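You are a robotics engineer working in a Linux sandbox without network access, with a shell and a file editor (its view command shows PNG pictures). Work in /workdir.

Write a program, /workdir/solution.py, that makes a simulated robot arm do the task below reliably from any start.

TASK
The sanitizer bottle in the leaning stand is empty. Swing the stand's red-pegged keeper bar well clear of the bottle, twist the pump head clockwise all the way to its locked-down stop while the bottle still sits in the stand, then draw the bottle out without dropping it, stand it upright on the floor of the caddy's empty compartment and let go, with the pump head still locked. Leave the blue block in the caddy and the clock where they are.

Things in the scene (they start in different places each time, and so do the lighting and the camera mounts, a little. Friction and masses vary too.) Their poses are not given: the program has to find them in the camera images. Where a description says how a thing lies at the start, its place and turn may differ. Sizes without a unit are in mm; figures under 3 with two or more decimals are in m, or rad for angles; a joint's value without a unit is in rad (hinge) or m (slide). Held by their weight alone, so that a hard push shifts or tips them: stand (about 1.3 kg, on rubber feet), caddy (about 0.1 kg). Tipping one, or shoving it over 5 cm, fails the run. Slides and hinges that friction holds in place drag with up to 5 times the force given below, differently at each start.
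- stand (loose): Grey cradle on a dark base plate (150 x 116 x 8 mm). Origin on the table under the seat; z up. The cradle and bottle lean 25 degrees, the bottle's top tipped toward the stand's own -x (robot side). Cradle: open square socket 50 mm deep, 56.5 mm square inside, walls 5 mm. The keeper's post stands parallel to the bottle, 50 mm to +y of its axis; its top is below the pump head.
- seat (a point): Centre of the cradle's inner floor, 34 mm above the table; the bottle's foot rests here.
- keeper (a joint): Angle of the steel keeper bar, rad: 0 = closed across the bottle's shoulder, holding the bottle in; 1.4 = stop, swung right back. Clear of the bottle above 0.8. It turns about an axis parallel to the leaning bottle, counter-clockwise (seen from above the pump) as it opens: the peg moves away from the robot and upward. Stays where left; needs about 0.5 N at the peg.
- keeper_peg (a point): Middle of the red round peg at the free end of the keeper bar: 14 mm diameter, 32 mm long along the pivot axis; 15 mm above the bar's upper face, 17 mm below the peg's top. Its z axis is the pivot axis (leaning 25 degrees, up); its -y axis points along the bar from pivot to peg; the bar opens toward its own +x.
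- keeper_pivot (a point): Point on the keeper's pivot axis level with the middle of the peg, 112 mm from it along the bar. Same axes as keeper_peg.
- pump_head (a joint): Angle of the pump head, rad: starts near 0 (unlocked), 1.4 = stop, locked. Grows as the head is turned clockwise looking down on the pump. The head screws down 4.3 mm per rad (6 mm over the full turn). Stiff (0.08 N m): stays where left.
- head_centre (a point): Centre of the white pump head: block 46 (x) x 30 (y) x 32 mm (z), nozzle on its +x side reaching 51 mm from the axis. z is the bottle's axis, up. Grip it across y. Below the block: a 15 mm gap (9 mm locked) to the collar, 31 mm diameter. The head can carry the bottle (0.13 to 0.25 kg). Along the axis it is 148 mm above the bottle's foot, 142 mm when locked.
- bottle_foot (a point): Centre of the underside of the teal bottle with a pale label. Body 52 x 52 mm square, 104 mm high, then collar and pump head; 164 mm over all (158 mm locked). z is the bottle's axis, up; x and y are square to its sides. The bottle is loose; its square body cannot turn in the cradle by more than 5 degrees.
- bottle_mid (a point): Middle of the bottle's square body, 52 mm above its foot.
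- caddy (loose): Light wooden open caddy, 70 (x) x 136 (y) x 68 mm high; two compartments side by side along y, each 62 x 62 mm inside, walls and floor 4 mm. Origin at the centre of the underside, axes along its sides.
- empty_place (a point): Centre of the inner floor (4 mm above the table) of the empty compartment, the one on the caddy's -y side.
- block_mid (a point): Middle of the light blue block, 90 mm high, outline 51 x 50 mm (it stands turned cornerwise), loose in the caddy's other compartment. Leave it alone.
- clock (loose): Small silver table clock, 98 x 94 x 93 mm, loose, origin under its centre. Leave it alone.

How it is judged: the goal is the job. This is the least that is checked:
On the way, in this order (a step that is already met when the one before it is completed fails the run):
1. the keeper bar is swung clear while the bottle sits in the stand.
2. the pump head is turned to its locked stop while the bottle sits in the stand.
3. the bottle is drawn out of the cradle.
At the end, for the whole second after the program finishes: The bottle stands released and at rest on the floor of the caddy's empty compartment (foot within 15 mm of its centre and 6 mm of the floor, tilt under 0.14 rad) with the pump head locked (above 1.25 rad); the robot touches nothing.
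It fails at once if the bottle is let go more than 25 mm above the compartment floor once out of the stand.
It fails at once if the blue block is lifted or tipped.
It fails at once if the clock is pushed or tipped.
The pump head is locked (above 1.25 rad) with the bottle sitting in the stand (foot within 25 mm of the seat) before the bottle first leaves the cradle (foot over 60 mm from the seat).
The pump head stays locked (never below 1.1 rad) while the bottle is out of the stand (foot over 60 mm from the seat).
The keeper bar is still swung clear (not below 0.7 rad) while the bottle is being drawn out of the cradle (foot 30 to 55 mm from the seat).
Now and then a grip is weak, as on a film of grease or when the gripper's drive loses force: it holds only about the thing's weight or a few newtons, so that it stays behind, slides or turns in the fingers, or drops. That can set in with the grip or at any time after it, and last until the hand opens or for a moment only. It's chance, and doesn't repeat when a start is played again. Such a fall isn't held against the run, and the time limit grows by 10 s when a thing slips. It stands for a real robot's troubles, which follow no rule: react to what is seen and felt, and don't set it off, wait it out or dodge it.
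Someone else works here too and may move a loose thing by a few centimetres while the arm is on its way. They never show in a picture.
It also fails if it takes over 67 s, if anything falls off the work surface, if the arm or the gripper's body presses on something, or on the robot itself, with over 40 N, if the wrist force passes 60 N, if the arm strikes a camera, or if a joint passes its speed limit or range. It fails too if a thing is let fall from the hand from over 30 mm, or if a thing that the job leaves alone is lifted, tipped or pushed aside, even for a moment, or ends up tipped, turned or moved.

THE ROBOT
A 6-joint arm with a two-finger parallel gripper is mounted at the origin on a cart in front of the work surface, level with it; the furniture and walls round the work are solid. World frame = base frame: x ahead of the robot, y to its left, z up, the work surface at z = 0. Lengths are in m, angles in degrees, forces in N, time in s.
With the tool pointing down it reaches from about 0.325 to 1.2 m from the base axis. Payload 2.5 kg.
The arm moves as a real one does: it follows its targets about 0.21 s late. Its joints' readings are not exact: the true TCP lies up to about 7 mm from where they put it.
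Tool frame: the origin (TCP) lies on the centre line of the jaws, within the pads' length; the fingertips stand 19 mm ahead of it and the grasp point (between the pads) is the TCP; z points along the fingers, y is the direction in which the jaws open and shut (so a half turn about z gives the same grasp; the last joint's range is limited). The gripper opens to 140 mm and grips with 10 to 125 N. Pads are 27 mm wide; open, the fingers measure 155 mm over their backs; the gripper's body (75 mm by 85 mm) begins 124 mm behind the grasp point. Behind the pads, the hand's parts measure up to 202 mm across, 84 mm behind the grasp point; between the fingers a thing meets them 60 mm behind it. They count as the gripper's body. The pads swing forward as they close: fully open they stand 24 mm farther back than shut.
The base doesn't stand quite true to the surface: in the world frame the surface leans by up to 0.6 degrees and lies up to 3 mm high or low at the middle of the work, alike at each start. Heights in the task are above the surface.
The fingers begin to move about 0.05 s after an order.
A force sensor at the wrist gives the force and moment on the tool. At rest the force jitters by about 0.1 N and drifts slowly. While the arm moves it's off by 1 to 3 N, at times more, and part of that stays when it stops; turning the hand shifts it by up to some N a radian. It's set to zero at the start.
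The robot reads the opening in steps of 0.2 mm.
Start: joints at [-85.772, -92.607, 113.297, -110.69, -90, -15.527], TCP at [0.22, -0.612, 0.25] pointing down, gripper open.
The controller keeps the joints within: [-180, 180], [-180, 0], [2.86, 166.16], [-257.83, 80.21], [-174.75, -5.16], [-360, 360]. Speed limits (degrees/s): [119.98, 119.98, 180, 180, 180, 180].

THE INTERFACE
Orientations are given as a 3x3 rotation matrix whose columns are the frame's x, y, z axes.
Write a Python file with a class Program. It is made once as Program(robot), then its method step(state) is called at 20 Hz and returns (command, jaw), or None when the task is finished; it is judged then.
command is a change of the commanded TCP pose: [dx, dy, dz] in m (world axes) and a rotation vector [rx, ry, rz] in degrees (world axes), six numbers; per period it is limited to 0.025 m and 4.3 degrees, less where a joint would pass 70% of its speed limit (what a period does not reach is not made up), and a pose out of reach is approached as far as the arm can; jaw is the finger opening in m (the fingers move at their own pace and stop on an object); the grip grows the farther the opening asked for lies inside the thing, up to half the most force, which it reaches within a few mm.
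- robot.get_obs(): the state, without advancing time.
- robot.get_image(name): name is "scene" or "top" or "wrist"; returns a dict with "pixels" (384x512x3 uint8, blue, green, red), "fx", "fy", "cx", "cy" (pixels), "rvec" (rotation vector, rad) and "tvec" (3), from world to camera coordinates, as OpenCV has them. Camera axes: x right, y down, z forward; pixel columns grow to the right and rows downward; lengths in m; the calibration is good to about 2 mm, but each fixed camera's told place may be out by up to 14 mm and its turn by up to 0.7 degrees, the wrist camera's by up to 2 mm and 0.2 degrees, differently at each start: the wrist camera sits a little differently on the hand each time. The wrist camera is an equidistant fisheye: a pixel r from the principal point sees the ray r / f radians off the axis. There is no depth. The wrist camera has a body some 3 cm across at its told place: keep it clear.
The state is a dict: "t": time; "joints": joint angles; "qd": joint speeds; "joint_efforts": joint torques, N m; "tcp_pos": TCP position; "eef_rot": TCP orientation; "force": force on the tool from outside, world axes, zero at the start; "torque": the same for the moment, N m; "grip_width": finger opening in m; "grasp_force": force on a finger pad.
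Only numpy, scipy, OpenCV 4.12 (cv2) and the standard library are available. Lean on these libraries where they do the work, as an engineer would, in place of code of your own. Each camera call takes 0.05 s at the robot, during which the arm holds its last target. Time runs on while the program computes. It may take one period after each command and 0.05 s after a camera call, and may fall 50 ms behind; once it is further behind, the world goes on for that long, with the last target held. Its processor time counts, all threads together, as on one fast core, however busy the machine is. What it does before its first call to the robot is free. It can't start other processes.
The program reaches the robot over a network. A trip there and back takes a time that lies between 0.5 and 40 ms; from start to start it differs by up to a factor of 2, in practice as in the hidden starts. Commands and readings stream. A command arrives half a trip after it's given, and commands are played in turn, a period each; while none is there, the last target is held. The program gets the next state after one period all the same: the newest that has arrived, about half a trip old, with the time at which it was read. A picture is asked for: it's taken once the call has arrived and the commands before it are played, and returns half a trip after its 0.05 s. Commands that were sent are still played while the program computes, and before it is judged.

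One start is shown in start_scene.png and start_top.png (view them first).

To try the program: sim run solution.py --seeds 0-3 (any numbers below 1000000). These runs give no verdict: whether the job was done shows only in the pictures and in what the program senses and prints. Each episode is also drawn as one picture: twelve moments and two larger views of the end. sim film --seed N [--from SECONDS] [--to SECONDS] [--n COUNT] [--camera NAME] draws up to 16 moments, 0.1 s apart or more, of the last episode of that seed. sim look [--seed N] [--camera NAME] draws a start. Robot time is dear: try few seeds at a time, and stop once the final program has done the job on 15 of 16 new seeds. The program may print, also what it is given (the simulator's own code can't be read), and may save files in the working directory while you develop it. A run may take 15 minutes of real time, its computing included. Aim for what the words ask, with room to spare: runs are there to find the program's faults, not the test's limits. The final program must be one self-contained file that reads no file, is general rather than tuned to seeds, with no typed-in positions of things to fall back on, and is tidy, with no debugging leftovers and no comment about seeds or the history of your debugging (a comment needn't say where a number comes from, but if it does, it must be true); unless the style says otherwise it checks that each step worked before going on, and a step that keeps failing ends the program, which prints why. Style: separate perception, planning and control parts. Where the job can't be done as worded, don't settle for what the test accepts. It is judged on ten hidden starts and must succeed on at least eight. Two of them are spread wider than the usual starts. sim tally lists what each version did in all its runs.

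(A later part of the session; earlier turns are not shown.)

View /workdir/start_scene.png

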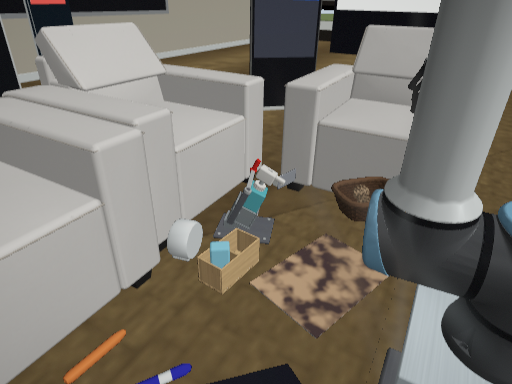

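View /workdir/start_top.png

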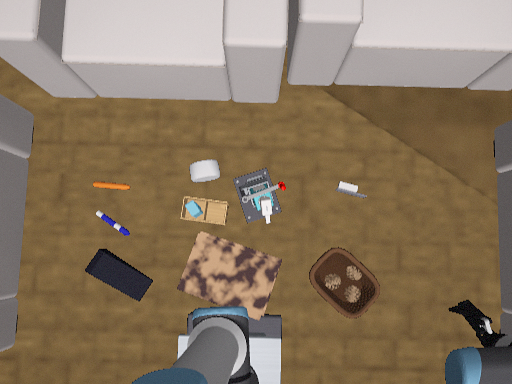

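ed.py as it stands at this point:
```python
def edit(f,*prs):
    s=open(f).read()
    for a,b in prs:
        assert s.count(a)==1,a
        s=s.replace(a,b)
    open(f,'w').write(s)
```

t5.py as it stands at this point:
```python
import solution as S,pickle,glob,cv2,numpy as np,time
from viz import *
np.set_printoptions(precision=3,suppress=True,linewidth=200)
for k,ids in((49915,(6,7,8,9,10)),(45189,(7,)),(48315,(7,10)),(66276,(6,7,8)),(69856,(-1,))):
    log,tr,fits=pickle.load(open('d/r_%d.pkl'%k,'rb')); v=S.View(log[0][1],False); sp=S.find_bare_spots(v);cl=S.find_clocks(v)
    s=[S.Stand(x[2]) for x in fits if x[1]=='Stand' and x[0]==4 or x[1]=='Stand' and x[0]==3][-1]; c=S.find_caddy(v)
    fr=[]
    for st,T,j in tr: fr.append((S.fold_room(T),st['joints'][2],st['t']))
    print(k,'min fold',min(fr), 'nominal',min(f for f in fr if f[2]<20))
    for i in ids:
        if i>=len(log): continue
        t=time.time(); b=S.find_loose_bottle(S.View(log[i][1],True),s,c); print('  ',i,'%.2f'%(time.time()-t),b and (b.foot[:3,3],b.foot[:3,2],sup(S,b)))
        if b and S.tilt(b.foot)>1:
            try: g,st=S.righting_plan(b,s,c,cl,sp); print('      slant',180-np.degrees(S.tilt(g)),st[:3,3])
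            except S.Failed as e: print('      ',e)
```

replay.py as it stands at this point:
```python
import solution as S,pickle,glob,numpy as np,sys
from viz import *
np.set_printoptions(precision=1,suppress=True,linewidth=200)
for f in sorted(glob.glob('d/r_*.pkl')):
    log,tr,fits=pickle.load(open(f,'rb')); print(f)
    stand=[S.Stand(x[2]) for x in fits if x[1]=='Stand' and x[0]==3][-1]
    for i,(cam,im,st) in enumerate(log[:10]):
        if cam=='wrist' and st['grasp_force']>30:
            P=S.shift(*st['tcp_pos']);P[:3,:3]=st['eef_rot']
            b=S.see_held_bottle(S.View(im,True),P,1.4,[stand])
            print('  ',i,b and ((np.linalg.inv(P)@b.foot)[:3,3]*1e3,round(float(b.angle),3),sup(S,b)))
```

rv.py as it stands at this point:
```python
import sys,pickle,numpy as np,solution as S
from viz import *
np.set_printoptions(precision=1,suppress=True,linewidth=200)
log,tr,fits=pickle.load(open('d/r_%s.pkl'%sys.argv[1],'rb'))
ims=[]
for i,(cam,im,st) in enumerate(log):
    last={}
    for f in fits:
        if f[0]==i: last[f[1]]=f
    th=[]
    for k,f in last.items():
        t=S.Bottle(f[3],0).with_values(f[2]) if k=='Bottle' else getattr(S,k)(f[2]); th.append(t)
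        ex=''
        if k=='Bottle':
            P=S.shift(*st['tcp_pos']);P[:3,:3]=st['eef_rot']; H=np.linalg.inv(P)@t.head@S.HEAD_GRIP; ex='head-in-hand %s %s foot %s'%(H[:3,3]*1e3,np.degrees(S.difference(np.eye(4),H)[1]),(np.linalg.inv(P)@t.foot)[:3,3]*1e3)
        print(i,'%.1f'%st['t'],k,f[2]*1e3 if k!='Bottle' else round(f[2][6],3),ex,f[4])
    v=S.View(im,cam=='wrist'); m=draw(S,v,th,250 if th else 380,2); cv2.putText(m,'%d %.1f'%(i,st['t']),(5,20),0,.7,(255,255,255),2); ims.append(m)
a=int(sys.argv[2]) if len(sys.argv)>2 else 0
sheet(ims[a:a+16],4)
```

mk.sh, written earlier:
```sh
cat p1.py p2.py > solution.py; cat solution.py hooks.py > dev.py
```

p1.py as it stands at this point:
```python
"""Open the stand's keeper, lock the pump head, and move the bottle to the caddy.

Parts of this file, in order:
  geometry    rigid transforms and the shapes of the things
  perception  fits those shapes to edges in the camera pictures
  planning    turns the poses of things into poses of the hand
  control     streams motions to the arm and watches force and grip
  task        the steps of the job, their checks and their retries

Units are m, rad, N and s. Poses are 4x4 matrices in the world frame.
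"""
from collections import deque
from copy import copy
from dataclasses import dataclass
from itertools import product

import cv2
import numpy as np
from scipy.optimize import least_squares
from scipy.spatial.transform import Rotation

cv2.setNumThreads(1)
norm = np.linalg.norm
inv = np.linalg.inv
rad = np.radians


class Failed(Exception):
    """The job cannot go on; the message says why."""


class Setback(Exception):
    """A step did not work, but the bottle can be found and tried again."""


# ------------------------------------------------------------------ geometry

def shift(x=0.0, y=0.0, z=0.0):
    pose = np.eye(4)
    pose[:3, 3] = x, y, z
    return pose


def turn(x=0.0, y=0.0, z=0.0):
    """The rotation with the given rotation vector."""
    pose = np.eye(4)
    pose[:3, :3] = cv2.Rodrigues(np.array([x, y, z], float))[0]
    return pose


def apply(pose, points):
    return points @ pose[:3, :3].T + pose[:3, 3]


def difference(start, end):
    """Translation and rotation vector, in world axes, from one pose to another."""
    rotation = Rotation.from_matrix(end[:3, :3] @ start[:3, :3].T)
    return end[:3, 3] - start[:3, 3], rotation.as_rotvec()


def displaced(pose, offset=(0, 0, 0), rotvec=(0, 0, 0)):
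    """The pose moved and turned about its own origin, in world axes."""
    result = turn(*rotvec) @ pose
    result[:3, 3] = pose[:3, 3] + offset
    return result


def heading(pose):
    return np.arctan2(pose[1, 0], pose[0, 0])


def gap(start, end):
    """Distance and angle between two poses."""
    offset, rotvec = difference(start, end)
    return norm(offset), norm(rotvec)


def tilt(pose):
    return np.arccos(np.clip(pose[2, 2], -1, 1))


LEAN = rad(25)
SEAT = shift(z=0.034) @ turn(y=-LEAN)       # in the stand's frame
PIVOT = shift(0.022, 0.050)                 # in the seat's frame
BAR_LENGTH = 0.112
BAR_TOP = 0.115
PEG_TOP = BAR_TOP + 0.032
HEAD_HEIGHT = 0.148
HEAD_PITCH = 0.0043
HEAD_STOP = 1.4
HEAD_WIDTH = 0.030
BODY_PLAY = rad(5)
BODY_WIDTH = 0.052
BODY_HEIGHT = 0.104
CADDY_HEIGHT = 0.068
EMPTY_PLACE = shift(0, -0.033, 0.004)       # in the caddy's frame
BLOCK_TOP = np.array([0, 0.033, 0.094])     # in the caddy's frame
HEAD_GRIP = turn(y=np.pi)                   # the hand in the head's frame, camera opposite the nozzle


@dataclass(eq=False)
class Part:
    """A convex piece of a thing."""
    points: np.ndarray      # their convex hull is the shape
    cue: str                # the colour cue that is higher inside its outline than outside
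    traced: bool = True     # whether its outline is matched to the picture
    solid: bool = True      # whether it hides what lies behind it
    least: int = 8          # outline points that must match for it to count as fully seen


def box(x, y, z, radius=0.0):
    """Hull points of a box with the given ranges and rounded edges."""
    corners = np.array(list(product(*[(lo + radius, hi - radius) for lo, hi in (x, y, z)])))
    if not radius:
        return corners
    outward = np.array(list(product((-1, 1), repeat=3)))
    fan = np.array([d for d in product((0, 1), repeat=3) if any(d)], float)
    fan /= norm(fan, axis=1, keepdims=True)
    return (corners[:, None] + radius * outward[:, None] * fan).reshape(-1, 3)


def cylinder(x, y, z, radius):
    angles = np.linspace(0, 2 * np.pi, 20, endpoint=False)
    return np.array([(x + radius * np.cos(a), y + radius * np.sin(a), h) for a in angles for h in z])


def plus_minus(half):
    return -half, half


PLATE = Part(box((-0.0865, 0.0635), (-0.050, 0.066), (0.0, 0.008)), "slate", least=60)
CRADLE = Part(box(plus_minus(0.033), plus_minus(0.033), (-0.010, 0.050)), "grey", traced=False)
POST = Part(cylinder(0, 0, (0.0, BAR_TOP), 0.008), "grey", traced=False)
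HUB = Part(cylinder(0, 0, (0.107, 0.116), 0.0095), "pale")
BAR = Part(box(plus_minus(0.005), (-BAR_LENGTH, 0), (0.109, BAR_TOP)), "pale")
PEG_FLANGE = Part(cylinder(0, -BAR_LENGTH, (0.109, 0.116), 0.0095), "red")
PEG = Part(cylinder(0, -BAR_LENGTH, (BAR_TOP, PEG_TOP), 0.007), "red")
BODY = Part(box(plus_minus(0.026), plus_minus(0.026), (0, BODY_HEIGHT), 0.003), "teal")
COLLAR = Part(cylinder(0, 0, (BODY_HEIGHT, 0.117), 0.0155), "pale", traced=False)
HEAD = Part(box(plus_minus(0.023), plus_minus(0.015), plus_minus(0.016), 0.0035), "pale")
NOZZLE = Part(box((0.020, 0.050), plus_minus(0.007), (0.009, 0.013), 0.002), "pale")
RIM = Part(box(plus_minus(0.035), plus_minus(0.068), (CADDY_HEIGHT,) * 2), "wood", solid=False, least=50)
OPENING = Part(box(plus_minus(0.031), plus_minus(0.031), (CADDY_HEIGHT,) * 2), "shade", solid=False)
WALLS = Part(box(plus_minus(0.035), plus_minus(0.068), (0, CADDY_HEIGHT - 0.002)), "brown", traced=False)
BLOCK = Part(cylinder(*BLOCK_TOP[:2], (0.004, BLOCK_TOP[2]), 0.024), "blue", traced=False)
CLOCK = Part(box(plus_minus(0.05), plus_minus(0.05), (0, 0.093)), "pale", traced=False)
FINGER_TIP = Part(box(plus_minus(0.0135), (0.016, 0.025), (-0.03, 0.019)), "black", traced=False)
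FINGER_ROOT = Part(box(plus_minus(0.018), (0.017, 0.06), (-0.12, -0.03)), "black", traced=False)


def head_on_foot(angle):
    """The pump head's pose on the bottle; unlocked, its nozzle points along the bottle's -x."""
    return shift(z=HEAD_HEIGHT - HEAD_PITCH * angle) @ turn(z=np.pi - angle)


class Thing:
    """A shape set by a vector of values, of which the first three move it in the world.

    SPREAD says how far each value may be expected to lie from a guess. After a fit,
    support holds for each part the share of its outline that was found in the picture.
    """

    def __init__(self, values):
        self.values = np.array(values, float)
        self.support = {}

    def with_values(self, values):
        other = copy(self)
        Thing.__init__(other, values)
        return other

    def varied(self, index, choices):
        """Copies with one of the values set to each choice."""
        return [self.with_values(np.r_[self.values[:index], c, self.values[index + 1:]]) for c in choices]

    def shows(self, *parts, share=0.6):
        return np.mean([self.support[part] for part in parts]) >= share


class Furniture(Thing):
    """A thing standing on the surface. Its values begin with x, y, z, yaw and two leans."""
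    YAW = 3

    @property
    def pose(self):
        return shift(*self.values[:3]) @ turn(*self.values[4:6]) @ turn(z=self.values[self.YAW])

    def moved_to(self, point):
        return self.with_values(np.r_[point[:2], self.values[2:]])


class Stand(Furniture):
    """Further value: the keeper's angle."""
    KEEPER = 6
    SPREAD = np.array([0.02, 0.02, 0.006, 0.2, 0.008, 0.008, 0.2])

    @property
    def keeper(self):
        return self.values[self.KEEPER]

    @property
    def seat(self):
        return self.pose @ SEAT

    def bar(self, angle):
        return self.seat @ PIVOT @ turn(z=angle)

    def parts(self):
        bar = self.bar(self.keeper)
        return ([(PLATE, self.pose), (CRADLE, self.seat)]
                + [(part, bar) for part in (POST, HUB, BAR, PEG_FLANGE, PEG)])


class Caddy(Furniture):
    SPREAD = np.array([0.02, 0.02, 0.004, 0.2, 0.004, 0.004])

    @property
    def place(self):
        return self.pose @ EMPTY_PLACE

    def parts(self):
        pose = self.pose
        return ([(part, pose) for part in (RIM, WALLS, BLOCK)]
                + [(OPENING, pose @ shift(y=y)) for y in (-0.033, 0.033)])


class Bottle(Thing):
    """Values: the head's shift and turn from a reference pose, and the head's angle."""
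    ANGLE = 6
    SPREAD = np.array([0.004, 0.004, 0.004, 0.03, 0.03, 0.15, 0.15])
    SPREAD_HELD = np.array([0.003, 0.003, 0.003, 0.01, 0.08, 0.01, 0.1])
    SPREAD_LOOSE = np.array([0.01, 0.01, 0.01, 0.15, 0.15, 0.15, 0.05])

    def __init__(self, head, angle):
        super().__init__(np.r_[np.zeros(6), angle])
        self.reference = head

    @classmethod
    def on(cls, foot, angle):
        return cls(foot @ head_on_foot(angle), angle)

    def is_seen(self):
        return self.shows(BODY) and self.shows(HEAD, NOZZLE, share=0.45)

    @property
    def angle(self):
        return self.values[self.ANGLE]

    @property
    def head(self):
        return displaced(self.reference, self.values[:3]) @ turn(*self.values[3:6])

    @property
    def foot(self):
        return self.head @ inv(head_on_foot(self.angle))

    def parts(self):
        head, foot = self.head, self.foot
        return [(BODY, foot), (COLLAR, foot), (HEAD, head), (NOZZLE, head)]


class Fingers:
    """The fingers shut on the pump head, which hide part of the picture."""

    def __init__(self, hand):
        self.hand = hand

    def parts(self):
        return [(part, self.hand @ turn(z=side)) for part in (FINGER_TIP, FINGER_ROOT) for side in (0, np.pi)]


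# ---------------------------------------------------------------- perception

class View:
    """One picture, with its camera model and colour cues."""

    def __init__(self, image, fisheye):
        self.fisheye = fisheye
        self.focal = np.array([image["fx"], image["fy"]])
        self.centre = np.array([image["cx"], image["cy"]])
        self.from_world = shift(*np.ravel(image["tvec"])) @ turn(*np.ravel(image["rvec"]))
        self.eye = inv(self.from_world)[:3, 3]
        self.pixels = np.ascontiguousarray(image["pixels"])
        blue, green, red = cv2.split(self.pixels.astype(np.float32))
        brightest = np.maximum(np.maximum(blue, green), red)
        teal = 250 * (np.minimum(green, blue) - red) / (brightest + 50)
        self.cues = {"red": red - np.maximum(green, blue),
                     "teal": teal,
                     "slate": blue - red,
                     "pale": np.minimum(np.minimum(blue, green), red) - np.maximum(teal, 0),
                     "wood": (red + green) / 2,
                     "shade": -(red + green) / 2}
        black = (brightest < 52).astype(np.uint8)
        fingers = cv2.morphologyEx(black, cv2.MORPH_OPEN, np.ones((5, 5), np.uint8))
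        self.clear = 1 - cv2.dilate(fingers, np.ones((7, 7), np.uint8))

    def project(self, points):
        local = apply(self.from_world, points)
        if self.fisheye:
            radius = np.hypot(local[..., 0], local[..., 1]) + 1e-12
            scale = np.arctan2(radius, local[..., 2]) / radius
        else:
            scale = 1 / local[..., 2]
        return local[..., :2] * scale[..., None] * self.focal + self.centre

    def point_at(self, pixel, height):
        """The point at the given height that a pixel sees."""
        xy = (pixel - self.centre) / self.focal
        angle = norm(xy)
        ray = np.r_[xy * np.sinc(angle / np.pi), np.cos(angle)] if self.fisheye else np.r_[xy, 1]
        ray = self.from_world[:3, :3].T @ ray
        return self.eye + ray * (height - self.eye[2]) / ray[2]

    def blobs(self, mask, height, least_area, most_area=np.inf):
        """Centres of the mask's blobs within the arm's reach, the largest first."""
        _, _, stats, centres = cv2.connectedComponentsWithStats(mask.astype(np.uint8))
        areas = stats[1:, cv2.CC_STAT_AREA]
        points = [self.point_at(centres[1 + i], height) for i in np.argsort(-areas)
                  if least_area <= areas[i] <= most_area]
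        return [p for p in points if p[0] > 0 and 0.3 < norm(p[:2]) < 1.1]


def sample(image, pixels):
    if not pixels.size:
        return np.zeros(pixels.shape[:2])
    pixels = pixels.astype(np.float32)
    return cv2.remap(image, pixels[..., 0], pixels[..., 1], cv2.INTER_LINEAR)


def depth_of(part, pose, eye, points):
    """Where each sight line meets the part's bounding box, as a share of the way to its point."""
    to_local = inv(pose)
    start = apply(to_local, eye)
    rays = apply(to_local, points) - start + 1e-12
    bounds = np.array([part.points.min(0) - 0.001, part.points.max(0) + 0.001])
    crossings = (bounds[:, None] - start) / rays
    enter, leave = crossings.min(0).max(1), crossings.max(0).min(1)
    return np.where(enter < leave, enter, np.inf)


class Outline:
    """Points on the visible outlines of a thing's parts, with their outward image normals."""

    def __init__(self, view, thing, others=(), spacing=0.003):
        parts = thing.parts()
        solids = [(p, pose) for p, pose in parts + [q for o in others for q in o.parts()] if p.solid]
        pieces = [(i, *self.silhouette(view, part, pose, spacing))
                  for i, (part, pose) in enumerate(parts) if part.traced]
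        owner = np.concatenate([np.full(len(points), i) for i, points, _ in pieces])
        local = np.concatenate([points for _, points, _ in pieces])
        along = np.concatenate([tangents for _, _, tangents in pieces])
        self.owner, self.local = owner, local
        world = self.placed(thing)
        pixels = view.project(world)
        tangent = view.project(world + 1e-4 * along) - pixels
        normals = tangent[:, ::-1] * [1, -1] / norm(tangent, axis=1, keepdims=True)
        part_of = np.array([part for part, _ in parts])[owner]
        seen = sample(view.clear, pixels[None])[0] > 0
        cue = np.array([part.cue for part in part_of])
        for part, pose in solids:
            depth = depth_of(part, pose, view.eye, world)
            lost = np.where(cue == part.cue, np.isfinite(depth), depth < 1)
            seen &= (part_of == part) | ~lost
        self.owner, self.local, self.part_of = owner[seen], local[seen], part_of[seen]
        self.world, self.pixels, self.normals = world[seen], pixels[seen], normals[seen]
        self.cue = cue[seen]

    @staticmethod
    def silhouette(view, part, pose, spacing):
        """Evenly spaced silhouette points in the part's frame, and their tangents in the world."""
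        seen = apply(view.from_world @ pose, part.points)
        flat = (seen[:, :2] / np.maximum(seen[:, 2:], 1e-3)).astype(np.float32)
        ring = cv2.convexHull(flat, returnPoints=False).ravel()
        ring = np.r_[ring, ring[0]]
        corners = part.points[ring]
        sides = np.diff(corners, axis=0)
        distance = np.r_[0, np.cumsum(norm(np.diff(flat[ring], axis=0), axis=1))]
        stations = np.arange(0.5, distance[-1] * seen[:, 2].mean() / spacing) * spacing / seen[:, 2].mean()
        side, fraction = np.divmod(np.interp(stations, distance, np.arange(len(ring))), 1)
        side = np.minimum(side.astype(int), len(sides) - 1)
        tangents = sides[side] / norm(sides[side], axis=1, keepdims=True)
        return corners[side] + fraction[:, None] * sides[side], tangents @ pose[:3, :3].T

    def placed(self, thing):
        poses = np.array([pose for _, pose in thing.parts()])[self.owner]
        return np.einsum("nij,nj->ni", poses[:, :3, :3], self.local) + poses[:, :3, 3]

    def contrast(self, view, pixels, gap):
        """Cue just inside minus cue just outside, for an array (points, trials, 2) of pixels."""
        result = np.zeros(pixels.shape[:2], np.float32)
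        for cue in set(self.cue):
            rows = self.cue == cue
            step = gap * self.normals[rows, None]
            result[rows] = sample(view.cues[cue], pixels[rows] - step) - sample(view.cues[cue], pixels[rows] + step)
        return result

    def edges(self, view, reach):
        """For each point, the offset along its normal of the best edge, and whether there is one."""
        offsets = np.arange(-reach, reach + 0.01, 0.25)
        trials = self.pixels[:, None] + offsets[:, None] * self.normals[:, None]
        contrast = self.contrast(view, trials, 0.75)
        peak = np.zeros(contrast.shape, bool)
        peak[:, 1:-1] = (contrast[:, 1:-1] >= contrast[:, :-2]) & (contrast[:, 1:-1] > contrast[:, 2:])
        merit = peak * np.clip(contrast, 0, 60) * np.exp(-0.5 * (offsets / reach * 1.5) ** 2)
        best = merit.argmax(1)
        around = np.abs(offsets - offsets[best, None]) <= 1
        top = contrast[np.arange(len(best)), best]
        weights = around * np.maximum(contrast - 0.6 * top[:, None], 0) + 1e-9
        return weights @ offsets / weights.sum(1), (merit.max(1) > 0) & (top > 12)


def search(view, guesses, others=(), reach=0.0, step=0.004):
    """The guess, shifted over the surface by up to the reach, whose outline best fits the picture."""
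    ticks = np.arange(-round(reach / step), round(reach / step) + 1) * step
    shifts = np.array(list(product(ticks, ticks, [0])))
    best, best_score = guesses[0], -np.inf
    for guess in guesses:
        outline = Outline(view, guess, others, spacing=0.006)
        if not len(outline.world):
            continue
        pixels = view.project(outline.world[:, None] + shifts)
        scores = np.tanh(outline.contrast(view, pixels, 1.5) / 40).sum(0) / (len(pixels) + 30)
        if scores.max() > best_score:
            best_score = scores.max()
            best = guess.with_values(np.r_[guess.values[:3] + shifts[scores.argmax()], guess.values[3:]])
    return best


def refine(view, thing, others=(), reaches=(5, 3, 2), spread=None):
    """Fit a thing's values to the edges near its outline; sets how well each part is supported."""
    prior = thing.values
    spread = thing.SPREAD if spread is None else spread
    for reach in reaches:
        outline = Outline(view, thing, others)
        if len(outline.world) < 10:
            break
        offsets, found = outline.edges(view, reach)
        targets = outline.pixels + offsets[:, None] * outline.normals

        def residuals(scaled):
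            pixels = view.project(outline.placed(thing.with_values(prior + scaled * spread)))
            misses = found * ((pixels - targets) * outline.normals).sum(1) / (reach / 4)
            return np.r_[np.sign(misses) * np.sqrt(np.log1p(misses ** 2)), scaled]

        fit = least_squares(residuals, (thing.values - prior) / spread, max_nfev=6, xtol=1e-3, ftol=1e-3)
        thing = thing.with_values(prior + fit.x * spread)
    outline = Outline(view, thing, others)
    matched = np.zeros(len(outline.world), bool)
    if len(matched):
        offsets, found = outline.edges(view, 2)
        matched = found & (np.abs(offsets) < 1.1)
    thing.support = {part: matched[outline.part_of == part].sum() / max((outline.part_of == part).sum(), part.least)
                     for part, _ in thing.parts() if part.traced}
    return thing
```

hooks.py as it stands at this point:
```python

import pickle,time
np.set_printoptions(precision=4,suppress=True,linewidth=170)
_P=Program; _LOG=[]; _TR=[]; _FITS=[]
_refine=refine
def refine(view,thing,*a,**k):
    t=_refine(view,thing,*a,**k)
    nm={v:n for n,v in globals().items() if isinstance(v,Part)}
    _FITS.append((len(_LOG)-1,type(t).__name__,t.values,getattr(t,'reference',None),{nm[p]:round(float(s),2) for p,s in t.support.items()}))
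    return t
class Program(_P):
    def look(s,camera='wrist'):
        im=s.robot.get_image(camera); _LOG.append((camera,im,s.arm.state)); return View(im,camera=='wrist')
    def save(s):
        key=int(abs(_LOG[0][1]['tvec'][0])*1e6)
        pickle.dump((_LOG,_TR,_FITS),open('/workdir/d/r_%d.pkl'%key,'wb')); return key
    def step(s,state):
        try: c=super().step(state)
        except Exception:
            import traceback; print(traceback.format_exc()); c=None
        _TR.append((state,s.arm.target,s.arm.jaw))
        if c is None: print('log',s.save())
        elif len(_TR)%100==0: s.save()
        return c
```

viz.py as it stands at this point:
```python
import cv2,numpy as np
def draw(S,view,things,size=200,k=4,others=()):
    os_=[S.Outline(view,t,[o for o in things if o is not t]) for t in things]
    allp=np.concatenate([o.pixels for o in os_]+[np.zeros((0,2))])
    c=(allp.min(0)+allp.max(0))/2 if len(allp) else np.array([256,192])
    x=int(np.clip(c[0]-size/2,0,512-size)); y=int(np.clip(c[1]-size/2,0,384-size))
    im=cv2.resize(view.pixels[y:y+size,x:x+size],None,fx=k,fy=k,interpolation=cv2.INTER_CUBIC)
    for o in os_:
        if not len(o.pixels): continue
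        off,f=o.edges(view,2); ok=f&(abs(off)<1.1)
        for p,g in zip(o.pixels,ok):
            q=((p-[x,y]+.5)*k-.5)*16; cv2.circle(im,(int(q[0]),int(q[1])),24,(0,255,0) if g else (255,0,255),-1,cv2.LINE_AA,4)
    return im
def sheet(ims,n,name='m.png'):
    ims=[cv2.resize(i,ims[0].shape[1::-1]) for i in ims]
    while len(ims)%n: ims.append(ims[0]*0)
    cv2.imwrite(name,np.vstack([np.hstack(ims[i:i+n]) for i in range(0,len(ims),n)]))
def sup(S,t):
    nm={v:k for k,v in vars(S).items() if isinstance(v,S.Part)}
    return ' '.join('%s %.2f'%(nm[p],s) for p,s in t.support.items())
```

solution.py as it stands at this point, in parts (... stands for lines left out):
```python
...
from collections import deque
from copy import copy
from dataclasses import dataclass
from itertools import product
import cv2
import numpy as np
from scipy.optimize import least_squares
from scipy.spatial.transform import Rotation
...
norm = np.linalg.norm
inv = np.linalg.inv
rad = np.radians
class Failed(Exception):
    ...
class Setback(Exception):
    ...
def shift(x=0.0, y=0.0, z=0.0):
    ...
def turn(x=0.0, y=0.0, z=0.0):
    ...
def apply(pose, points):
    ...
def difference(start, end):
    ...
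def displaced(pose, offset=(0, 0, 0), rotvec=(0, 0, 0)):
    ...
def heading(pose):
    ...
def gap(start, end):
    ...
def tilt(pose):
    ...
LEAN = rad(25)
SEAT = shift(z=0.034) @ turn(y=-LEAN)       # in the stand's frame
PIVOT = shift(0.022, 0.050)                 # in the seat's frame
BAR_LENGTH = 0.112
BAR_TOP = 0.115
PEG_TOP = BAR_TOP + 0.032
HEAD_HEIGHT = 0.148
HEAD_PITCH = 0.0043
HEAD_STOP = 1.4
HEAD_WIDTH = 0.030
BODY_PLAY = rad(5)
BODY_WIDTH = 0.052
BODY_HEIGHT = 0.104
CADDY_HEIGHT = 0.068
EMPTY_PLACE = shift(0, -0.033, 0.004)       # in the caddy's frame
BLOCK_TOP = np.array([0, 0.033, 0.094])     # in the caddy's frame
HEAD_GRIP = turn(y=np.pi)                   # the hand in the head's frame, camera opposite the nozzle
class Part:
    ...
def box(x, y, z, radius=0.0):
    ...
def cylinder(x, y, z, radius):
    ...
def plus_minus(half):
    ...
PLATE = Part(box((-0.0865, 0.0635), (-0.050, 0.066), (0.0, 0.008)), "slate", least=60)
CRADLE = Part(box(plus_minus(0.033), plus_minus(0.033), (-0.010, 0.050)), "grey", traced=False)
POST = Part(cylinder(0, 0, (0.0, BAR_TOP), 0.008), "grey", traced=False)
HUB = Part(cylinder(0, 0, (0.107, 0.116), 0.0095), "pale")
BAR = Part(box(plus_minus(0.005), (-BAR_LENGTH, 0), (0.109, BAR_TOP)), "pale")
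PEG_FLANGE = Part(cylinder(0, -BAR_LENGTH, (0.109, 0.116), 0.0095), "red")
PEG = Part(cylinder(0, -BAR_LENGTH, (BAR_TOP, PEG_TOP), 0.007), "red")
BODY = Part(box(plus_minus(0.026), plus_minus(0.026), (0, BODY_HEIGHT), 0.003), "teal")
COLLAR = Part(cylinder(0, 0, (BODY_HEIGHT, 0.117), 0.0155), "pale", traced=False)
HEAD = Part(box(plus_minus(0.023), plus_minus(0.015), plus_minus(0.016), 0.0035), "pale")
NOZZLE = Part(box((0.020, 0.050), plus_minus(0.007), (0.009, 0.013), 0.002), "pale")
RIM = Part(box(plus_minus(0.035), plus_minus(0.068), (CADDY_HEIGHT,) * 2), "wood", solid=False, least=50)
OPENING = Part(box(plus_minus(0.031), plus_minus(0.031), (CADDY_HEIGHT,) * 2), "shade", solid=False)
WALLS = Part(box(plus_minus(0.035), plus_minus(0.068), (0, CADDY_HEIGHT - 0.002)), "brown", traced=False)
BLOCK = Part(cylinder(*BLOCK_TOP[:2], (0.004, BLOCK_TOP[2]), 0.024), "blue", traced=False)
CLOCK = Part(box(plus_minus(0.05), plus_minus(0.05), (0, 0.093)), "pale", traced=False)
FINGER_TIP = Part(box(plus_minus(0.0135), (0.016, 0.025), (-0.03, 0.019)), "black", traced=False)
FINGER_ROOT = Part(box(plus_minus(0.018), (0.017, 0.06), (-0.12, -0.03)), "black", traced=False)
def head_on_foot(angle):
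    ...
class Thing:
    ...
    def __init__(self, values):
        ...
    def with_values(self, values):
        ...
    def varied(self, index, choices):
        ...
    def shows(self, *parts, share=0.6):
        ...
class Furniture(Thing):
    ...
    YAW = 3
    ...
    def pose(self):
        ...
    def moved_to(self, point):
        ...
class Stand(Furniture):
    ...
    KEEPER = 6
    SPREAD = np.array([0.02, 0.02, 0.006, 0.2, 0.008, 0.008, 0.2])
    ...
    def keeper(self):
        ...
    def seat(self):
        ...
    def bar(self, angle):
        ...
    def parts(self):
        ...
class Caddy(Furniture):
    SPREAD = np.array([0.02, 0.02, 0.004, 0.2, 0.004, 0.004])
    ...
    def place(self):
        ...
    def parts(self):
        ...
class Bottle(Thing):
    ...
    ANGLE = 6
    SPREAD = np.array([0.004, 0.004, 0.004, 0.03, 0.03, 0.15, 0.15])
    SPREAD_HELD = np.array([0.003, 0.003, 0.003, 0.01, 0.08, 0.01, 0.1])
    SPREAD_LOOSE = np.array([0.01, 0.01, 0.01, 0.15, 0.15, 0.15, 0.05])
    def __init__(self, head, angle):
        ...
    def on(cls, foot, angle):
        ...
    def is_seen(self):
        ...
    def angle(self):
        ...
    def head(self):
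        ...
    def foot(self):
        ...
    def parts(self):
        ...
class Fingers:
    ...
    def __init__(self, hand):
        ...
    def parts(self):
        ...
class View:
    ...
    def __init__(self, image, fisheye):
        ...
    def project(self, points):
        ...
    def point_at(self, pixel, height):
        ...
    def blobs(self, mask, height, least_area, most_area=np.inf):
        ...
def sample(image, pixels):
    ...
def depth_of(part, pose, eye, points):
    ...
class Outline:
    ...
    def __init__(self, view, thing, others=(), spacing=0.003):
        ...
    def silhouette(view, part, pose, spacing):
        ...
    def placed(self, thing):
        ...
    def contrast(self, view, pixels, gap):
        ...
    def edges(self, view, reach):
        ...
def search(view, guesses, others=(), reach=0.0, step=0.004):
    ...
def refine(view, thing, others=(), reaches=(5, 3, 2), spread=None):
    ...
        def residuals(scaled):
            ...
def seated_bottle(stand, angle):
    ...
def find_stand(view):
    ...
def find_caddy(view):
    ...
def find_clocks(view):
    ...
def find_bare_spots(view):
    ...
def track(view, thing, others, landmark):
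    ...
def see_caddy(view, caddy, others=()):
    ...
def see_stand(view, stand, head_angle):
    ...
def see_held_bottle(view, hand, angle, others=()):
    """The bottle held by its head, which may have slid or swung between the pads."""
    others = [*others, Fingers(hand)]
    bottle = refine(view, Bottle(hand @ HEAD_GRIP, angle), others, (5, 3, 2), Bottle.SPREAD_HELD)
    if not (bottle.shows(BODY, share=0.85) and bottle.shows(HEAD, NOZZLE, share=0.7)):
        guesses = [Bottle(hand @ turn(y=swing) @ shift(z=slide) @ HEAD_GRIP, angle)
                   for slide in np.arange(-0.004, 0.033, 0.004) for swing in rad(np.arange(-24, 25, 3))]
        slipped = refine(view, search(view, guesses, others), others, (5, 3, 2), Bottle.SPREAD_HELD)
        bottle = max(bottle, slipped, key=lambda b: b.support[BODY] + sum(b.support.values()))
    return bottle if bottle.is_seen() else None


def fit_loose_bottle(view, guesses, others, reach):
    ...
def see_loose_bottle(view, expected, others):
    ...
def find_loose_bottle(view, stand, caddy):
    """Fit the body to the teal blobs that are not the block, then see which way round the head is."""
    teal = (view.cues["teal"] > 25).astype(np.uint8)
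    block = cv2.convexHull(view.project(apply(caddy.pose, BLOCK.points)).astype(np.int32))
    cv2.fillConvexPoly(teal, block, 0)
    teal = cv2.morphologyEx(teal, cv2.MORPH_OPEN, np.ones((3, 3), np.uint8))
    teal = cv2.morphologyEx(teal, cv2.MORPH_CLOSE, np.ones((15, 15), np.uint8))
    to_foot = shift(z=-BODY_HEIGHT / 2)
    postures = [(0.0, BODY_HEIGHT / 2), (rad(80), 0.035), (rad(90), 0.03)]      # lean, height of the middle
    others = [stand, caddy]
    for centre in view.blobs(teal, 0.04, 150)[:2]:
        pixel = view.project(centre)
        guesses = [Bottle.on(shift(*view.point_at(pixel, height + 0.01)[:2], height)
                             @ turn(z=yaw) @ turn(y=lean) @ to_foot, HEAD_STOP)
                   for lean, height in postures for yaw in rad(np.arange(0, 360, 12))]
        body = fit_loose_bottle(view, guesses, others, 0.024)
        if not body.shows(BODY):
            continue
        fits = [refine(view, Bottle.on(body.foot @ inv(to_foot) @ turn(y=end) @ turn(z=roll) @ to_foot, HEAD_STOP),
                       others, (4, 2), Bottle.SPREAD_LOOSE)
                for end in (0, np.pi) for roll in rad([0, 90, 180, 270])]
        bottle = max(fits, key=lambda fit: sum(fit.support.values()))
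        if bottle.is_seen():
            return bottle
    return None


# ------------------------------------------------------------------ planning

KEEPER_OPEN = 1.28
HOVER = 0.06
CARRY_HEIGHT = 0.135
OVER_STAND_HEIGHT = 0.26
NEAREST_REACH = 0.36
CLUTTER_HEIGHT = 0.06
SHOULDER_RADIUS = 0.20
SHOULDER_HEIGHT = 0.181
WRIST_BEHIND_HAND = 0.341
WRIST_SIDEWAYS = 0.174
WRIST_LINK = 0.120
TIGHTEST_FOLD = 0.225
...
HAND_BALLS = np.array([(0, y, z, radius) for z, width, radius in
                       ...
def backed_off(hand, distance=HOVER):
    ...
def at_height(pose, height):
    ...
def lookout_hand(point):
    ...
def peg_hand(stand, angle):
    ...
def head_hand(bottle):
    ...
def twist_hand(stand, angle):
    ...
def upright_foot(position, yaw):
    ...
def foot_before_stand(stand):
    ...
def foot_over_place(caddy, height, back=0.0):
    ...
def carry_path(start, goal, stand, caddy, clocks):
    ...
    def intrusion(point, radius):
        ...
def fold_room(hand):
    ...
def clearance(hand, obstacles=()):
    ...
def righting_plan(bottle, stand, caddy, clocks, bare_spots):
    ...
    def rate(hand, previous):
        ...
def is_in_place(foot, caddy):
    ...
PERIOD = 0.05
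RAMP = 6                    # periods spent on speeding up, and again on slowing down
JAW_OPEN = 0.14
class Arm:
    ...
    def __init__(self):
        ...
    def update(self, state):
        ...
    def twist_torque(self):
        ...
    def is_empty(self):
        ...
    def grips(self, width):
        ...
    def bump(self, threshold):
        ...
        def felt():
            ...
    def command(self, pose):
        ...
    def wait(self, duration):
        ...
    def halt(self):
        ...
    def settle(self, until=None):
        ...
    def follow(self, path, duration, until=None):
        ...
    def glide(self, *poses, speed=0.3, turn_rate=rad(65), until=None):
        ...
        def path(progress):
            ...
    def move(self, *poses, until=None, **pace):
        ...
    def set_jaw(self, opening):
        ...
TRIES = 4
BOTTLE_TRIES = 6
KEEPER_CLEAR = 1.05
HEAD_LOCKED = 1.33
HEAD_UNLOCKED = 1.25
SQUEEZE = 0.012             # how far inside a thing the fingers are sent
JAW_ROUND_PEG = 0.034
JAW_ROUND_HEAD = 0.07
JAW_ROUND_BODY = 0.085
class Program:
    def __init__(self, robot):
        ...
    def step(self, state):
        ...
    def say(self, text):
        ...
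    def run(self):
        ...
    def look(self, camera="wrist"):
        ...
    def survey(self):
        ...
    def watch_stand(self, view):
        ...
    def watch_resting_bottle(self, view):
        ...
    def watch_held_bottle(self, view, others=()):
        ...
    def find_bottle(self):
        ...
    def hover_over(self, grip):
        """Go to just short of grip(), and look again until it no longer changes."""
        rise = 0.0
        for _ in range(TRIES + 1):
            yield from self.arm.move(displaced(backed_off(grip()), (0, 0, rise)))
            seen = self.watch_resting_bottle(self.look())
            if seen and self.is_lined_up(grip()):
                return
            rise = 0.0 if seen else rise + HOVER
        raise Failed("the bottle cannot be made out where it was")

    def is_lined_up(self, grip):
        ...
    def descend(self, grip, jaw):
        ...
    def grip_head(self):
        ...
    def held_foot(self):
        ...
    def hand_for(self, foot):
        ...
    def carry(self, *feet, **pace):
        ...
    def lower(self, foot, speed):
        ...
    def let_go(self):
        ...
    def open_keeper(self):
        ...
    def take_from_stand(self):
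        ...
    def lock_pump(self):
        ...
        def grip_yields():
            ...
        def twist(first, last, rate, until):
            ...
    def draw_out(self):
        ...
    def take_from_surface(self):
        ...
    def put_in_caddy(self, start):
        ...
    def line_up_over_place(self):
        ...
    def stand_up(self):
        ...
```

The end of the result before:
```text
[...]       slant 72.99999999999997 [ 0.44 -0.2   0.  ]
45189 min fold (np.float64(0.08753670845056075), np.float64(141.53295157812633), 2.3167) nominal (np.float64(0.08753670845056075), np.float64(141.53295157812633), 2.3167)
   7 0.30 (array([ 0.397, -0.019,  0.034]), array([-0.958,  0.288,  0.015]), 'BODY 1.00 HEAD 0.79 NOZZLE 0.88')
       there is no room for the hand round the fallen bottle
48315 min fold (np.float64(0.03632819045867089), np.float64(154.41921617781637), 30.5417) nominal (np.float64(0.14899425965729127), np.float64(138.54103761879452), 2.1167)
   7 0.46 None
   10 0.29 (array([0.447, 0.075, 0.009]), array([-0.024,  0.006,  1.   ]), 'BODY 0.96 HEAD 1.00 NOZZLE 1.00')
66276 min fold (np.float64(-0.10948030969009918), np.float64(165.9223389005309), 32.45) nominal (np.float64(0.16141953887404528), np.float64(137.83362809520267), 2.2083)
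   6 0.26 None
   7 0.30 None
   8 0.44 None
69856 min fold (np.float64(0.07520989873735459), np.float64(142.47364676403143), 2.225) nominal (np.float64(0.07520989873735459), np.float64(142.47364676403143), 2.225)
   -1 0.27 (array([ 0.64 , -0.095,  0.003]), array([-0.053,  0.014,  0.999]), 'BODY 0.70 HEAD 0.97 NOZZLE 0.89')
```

```bash
cd /workdir; python3 - <<'E'
from ed import edit
s=open('p1.py').read()
a=s.index("    thing.support = {part"); 
s=s[:a]+'''    thing.matches = {part: matched[outline.part_of == part] for part, _ in thing.parts() if part.traced}
    return thing
'''
open('p1.py','w').write(s)
edit('p1.py',("    support holds for each part the share of its outline that was found in the picture.","    matches tells for each part which of its outline points were found in the picture."),
("self.support = {}","self.matches = {}"),
('''    def shows(self, *parts, share=0.6):
        return np.mean([self.support[part] for part in parts]) >= share''','''    def support(self, *parts):
        """The share of these parts' visible outline that the picture bears out."""
        matched = np.concatenate([self.matches[part] for part in parts])
        return matched.sum() / max(len(matched), *[part.least for part in parts])

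    def shows(self, *parts, share=0.6):
        return self.support(*parts) >= share'''),
('''        return self.shows(BODY) and self.shows(HEAD, NOZZLE, share=0.45)
''','''        return self.shows(BODY) and self.shows(HEAD, NOZZLE, share=0.5)

    def merit(self):
        return self.support(BODY) + self.support(HEAD, NOZZLE)
'''),
("0.0035), \"pale\")","0.0035), \"pale\", least=20)"),
("; sets how well each part is supported."," and note which of them it then matches."))
edit('p2.py',("key=lambda b: b.support[BODY] + sum(b.support.values())","key=Bottle.merit"),("key=lambda fit: sum(fit.support.values())","key=Bottle.merit"))
edit('hooks.py',("round(float(s),2) for p,s in t.support.items()","round(float(t.support(p)),2) for p in t.matches"))
edit('viz.py',("(nm[p],s) for p,s in t.support.items()","(nm[p],t.support(p)) for p in t.matches"))
E
sh mk.sh; OMP_NUM_THREADS=1 python3 t5.py; python3 replay.py 2>&1 | grep -c None; python3 rv.py 66276 6|tail -5
```

View /workdir/m.png

```text
49915 min fold (np.float64(0.09538421085217538), np.float64(148.82498063240493), 12.3167) nominal (np.float64(0.09538421085217538), np.float64(148.82498063240493), 12.3167)
   6 0.29 (array([ 0.498, -0.088,  0.037]), array([-0.996, -0.083,  0.043]), 'BODY 1.00 HEAD 0.85 NOZZLE 0.57')
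      slant 72.99999999999996 [ 0.44 -0.2   0.  ]
   7 0.29 (array([ 0.498, -0.086,  0.036]), array([-0.996, -0.086,  0.023]), 'BODY 0.99 HEAD 0.98 NOZZLE 0.88')
      slant 72.99999999999997 [ 0.44 -0.2   0.  ]
   8 0.30 (array([ 0.5  , -0.088,  0.04 ]), array([-0.996, -0.083,  0.028]), 'BODY 1.00 HEAD 0.76 NOZZLE 0.59')
      slant 72.99999999999997 [ 0.44 -0.2   0.  ]
   9 0.29 (array([ 0.497, -0.087,  0.035]), array([-0.996, -0.081,  0.029]), 'BODY 1.00 HEAD 0.97 NOZZLE 1.00')
      slant 72.99999999999996 [ 0.44 -0.2   0.  ]
   10 0.27 (array([ 0.493, -0.09 ,  0.029]), array([-0.996, -0.077,  0.048]), 'BODY 1.00 HEAD 0.62 NOZZLE 0.95')
      slant 72.99999999999997 [ 0.44 -0.2   0.  ]
45189 min fold (np.float64(0.08753670845056075), np.float64(141.53295157812633), 2.3167) nominal (np.float64(0.08753670845056075), np.float64(141.53295157812633), 2.3167)
   7 0.31 (array([ 0.397, -0.019,  0.034]), array([-0.958,  0.288,  0.015]), 'BODY 1.00 HEAD 0.79 NOZZLE 0.88')
       there is no room for the hand round the fallen bottle
48315 min fold (np.float64(0.03632819045867089), np.float64(154.41921617781637), 30.5417) nominal (np.float64(0.14899425965729127), np.float64(138.54103761879452), 2.1167)
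   7 0.29 (array([0.464, 0.056, 0.015]), array([ 0.003, -0.003,  1.   ]), 'BODY 0.78 HEAD 0.69 NOZZLE 0.00')
   10 0.27 (array([0.447, 0.075, 0.009]), array([-0.024,  0.006,  1.   ]), 'BODY 0.96 HEAD 1.00 NOZZLE 1.00')
66276 min fold (np.float64(-0.10948030969009918), np.float64(165.9223389005309), 32.45) nominal (np.float64(0.16141953887404528), np.float64(137.83362809520267), 2.2083)
   6 0.24 None
   7 0.29 (array([ 0.4  , -0.135,  0.03 ]), array([-0.507,  0.859,  0.071]), 'BODY 0.98 HEAD 0.57 NOZZLE 0.00')
      slant 72.99999999999997 [0.52 0.   0.  ]
   8 0.44 None
69856 min fold (np.float64(0.07520989873735459), np.float64(142.47364676403143), 2.225) nominal (np.float64(0.07520989873735459), np.float64(142.47364676403143), 2.225)
   -1 0.26 (array([ 0.64 , -0.095,  0.003]), array([-0.053,  0.014,  0.999]), 'BODY 0.70 HEAD 0.97 NOZZLE 0.89')
0
6 24.5 Bottle 1.405 head-in-hand [-160.5 -115.9  299.2] [-100.   -50.3 -114. ] foot [-53.1 -23.4 306.2] {'BODY': 0.96, 'HEAD': 0.0, 'NOZZLE': 0.0}
7 26.2 Caddy [ 523.1 -247.     6.   239.7   -2.9   -0.8]  {'RIM': 1.0, 'OPENING': 0.85}
7 26.2 Bottle 1.456 head-in-hand [-132.8 -106.1  278.8] [-100.4  -42.5 -113.6] foot [-22.1 -18.3 289.9] {'BODY': 0.98, 'HEAD': 0.65, 'NOZZLE': 0.0}
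8 28.1 Caddy [ 523.3 -247.3    5.8  241.2   -0.6   -0.3]  {'RIM': 1.0, 'OPENING': 0.63}
8 28.1 Bottle 1.464 head-in-hand [ -42.6 -107.2  293.5] [-108.9  -40.1 -101.9] foot [ 66.9 -17.9 283. ] {'BODY': 0.83, 'HEAD': 0.58, 'NOZZLE': 0.75}
```

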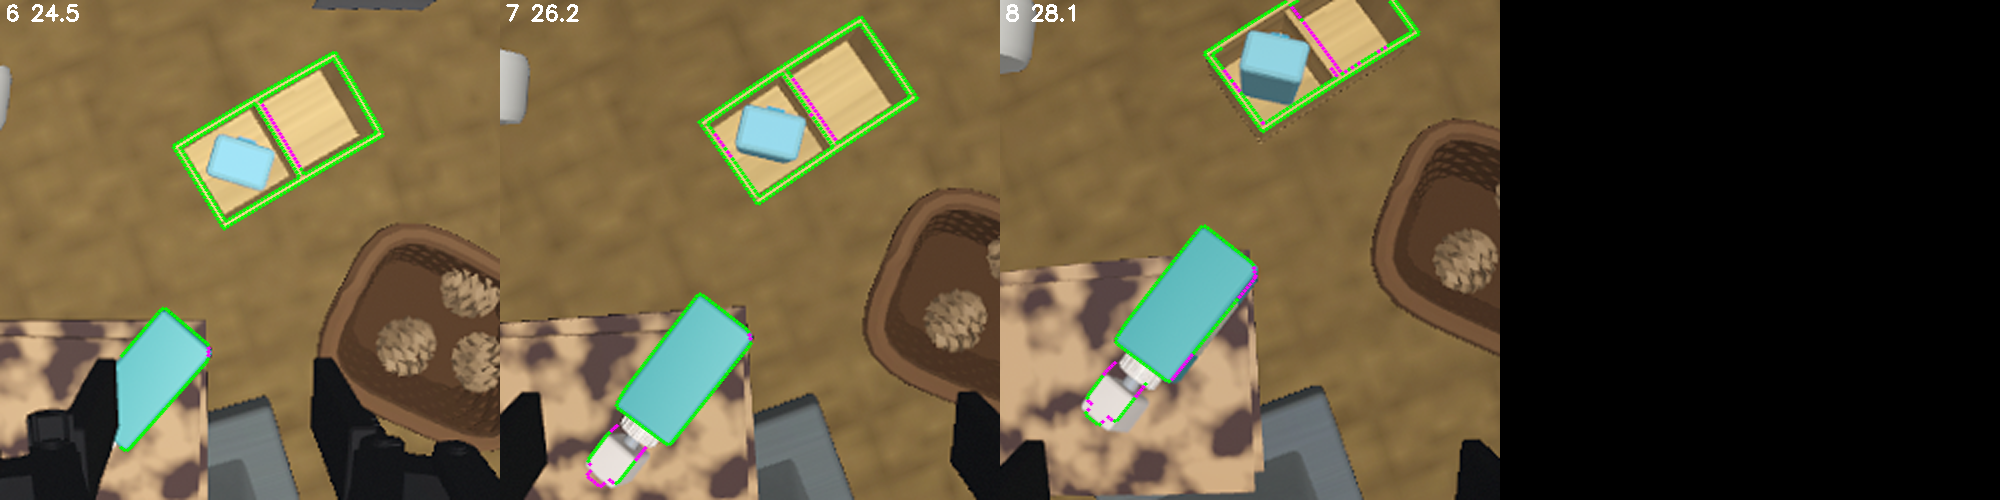

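```bash
cd /workdir; python3 - <<'E'
from ed import edit
s=open('p2.py').read()
a=s.index("    postures = [(0.0"); b=s.index("        if bottle.is_seen():\n            return bottle")
s=s[:a]+'''    others = [stand, caddy]

    def fit_posture(pixel, lean, height):
        middle = shift(*view.point_at(pixel, height + 0.01)[:2], height)
        guesses = [Bottle.on(middle @ turn(z=yaw) @ turn(y=lean) @ to_foot, HEAD_STOP)
                   for yaw in rad(np.arange(0, 360, 12))]
        return fit_loose_bottle(view, guesses, others, 0.024)

    def fit_head(body, end, roll):
        middle = body.foot @ inv(to_foot) @ turn(y=end) @ turn(z=roll)
        guesses = [Bottle.on(middle @ turn(y=lean) @ to_foot, HEAD_STOP) for lean in rad([0, -6, 6, -12, 12])]
        return fit_loose_bottle(view, guesses, others, 0.004)

    for centre in view.blobs(teal, 0.04, 150)[:2]:
        bodies = [fit_posture(view.project(centre), lean, height)
                  for lean, height in ((0.0, BODY_HEIGHT / 2), (rad(78), 0.04), (rad(90), 0.03))]
        body = max(bodies, key=lambda fit: fit.support(BODY))
        if not body.shows(BODY):
            continue
        bottle = max((fit_head(body, end, roll) for end in (0, np.pi) for roll in rad([0, 90, 180, 270])),
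                     key=Bottle.merit)
'''+s[b:]
open('p2.py','w').write(s)
edit('p2.py',('''        raise Failed("the bottle cannot be made out where it was")''','''        raise (Failed if self.seated else Setback)("the bottle cannot be made out where it was")'''))
E
sh mk.sh; OMP_NUM_THREADS=1 python3 t5.py | grep -v fold
```

```text
   6 0.48 (array([ 0.498, -0.088,  0.037]), array([-0.996, -0.083,  0.042]), 'BODY 1.00 HEAD 0.85 NOZZLE 0.57')
      slant 72.99999999999997 [ 0.44 -0.2   0.  ]
   7 0.46 (array([ 0.498, -0.086,  0.036]), array([-0.996, -0.086,  0.023]), 'BODY 0.99 HEAD 0.98 NOZZLE 0.88')
      slant 72.99999999999997 [ 0.44 -0.2   0.  ]
   8 0.49 (array([ 0.5  , -0.088,  0.04 ]), array([-0.996, -0.083,  0.026]), 'BODY 1.00 HEAD 0.76 NOZZLE 0.59')
      slant 72.99999999999997 [ 0.44 -0.2   0.  ]
   9 0.45 (array([ 0.497, -0.087,  0.035]), array([-0.996, -0.081,  0.028]), 'BODY 1.00 HEAD 0.97 NOZZLE 1.00')
      slant 72.99999999999997 [ 0.44 -0.2   0.  ]
   10 0.44 (array([ 0.493, -0.09 ,  0.029]), array([-0.996, -0.076,  0.048]), 'BODY 1.00 HEAD 0.62 NOZZLE 0.95')
      slant 72.99999999999996 [ 0.44 -0.2   0.  ]
   7 0.48 (array([ 0.397, -0.019,  0.034]), array([-0.958,  0.288,  0.017]), 'BODY 1.00 HEAD 0.79 NOZZLE 0.88')
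       there is no room for the hand round the fallen bottle
   7 0.45 (array([0.483, 0.039, 0.027]), array([-0.713,  0.668,  0.212]), 'BODY 1.00 HEAD 0.97 NOZZLE 0.00')
      slant 44.99999999999997 [0.52 0.08 0.  ]
   10 0.44 (array([0.447, 0.075, 0.009]), array([-0.024,  0.006,  1.   ]), 'BODY 0.97 HEAD 1.00 NOZZLE 1.00')
   6 0.41 None
   7 0.49 (array([ 0.402, -0.137,  0.034]), array([-0.499,  0.845,  0.194]), 'BODY 1.00 HEAD 0.58 NOZZLE 0.00')
      slant 65.0 [0.52 0.   0.  ]
   8 0.50 (array([ 0.404, -0.134,  0.032]), array([-0.502,  0.826,  0.257]), 'BODY 0.84 HEAD 0.62 NOZZLE 0.00')
      slant 72.99999999999997 [0.52 0.   0.  ]
   -1 0.47 (array([ 0.639, -0.095,  0.003]), array([-0.052,  0.014,  0.999]), 'BODY 0.70 HEAD 0.97 NOZZLE 0.89')
```

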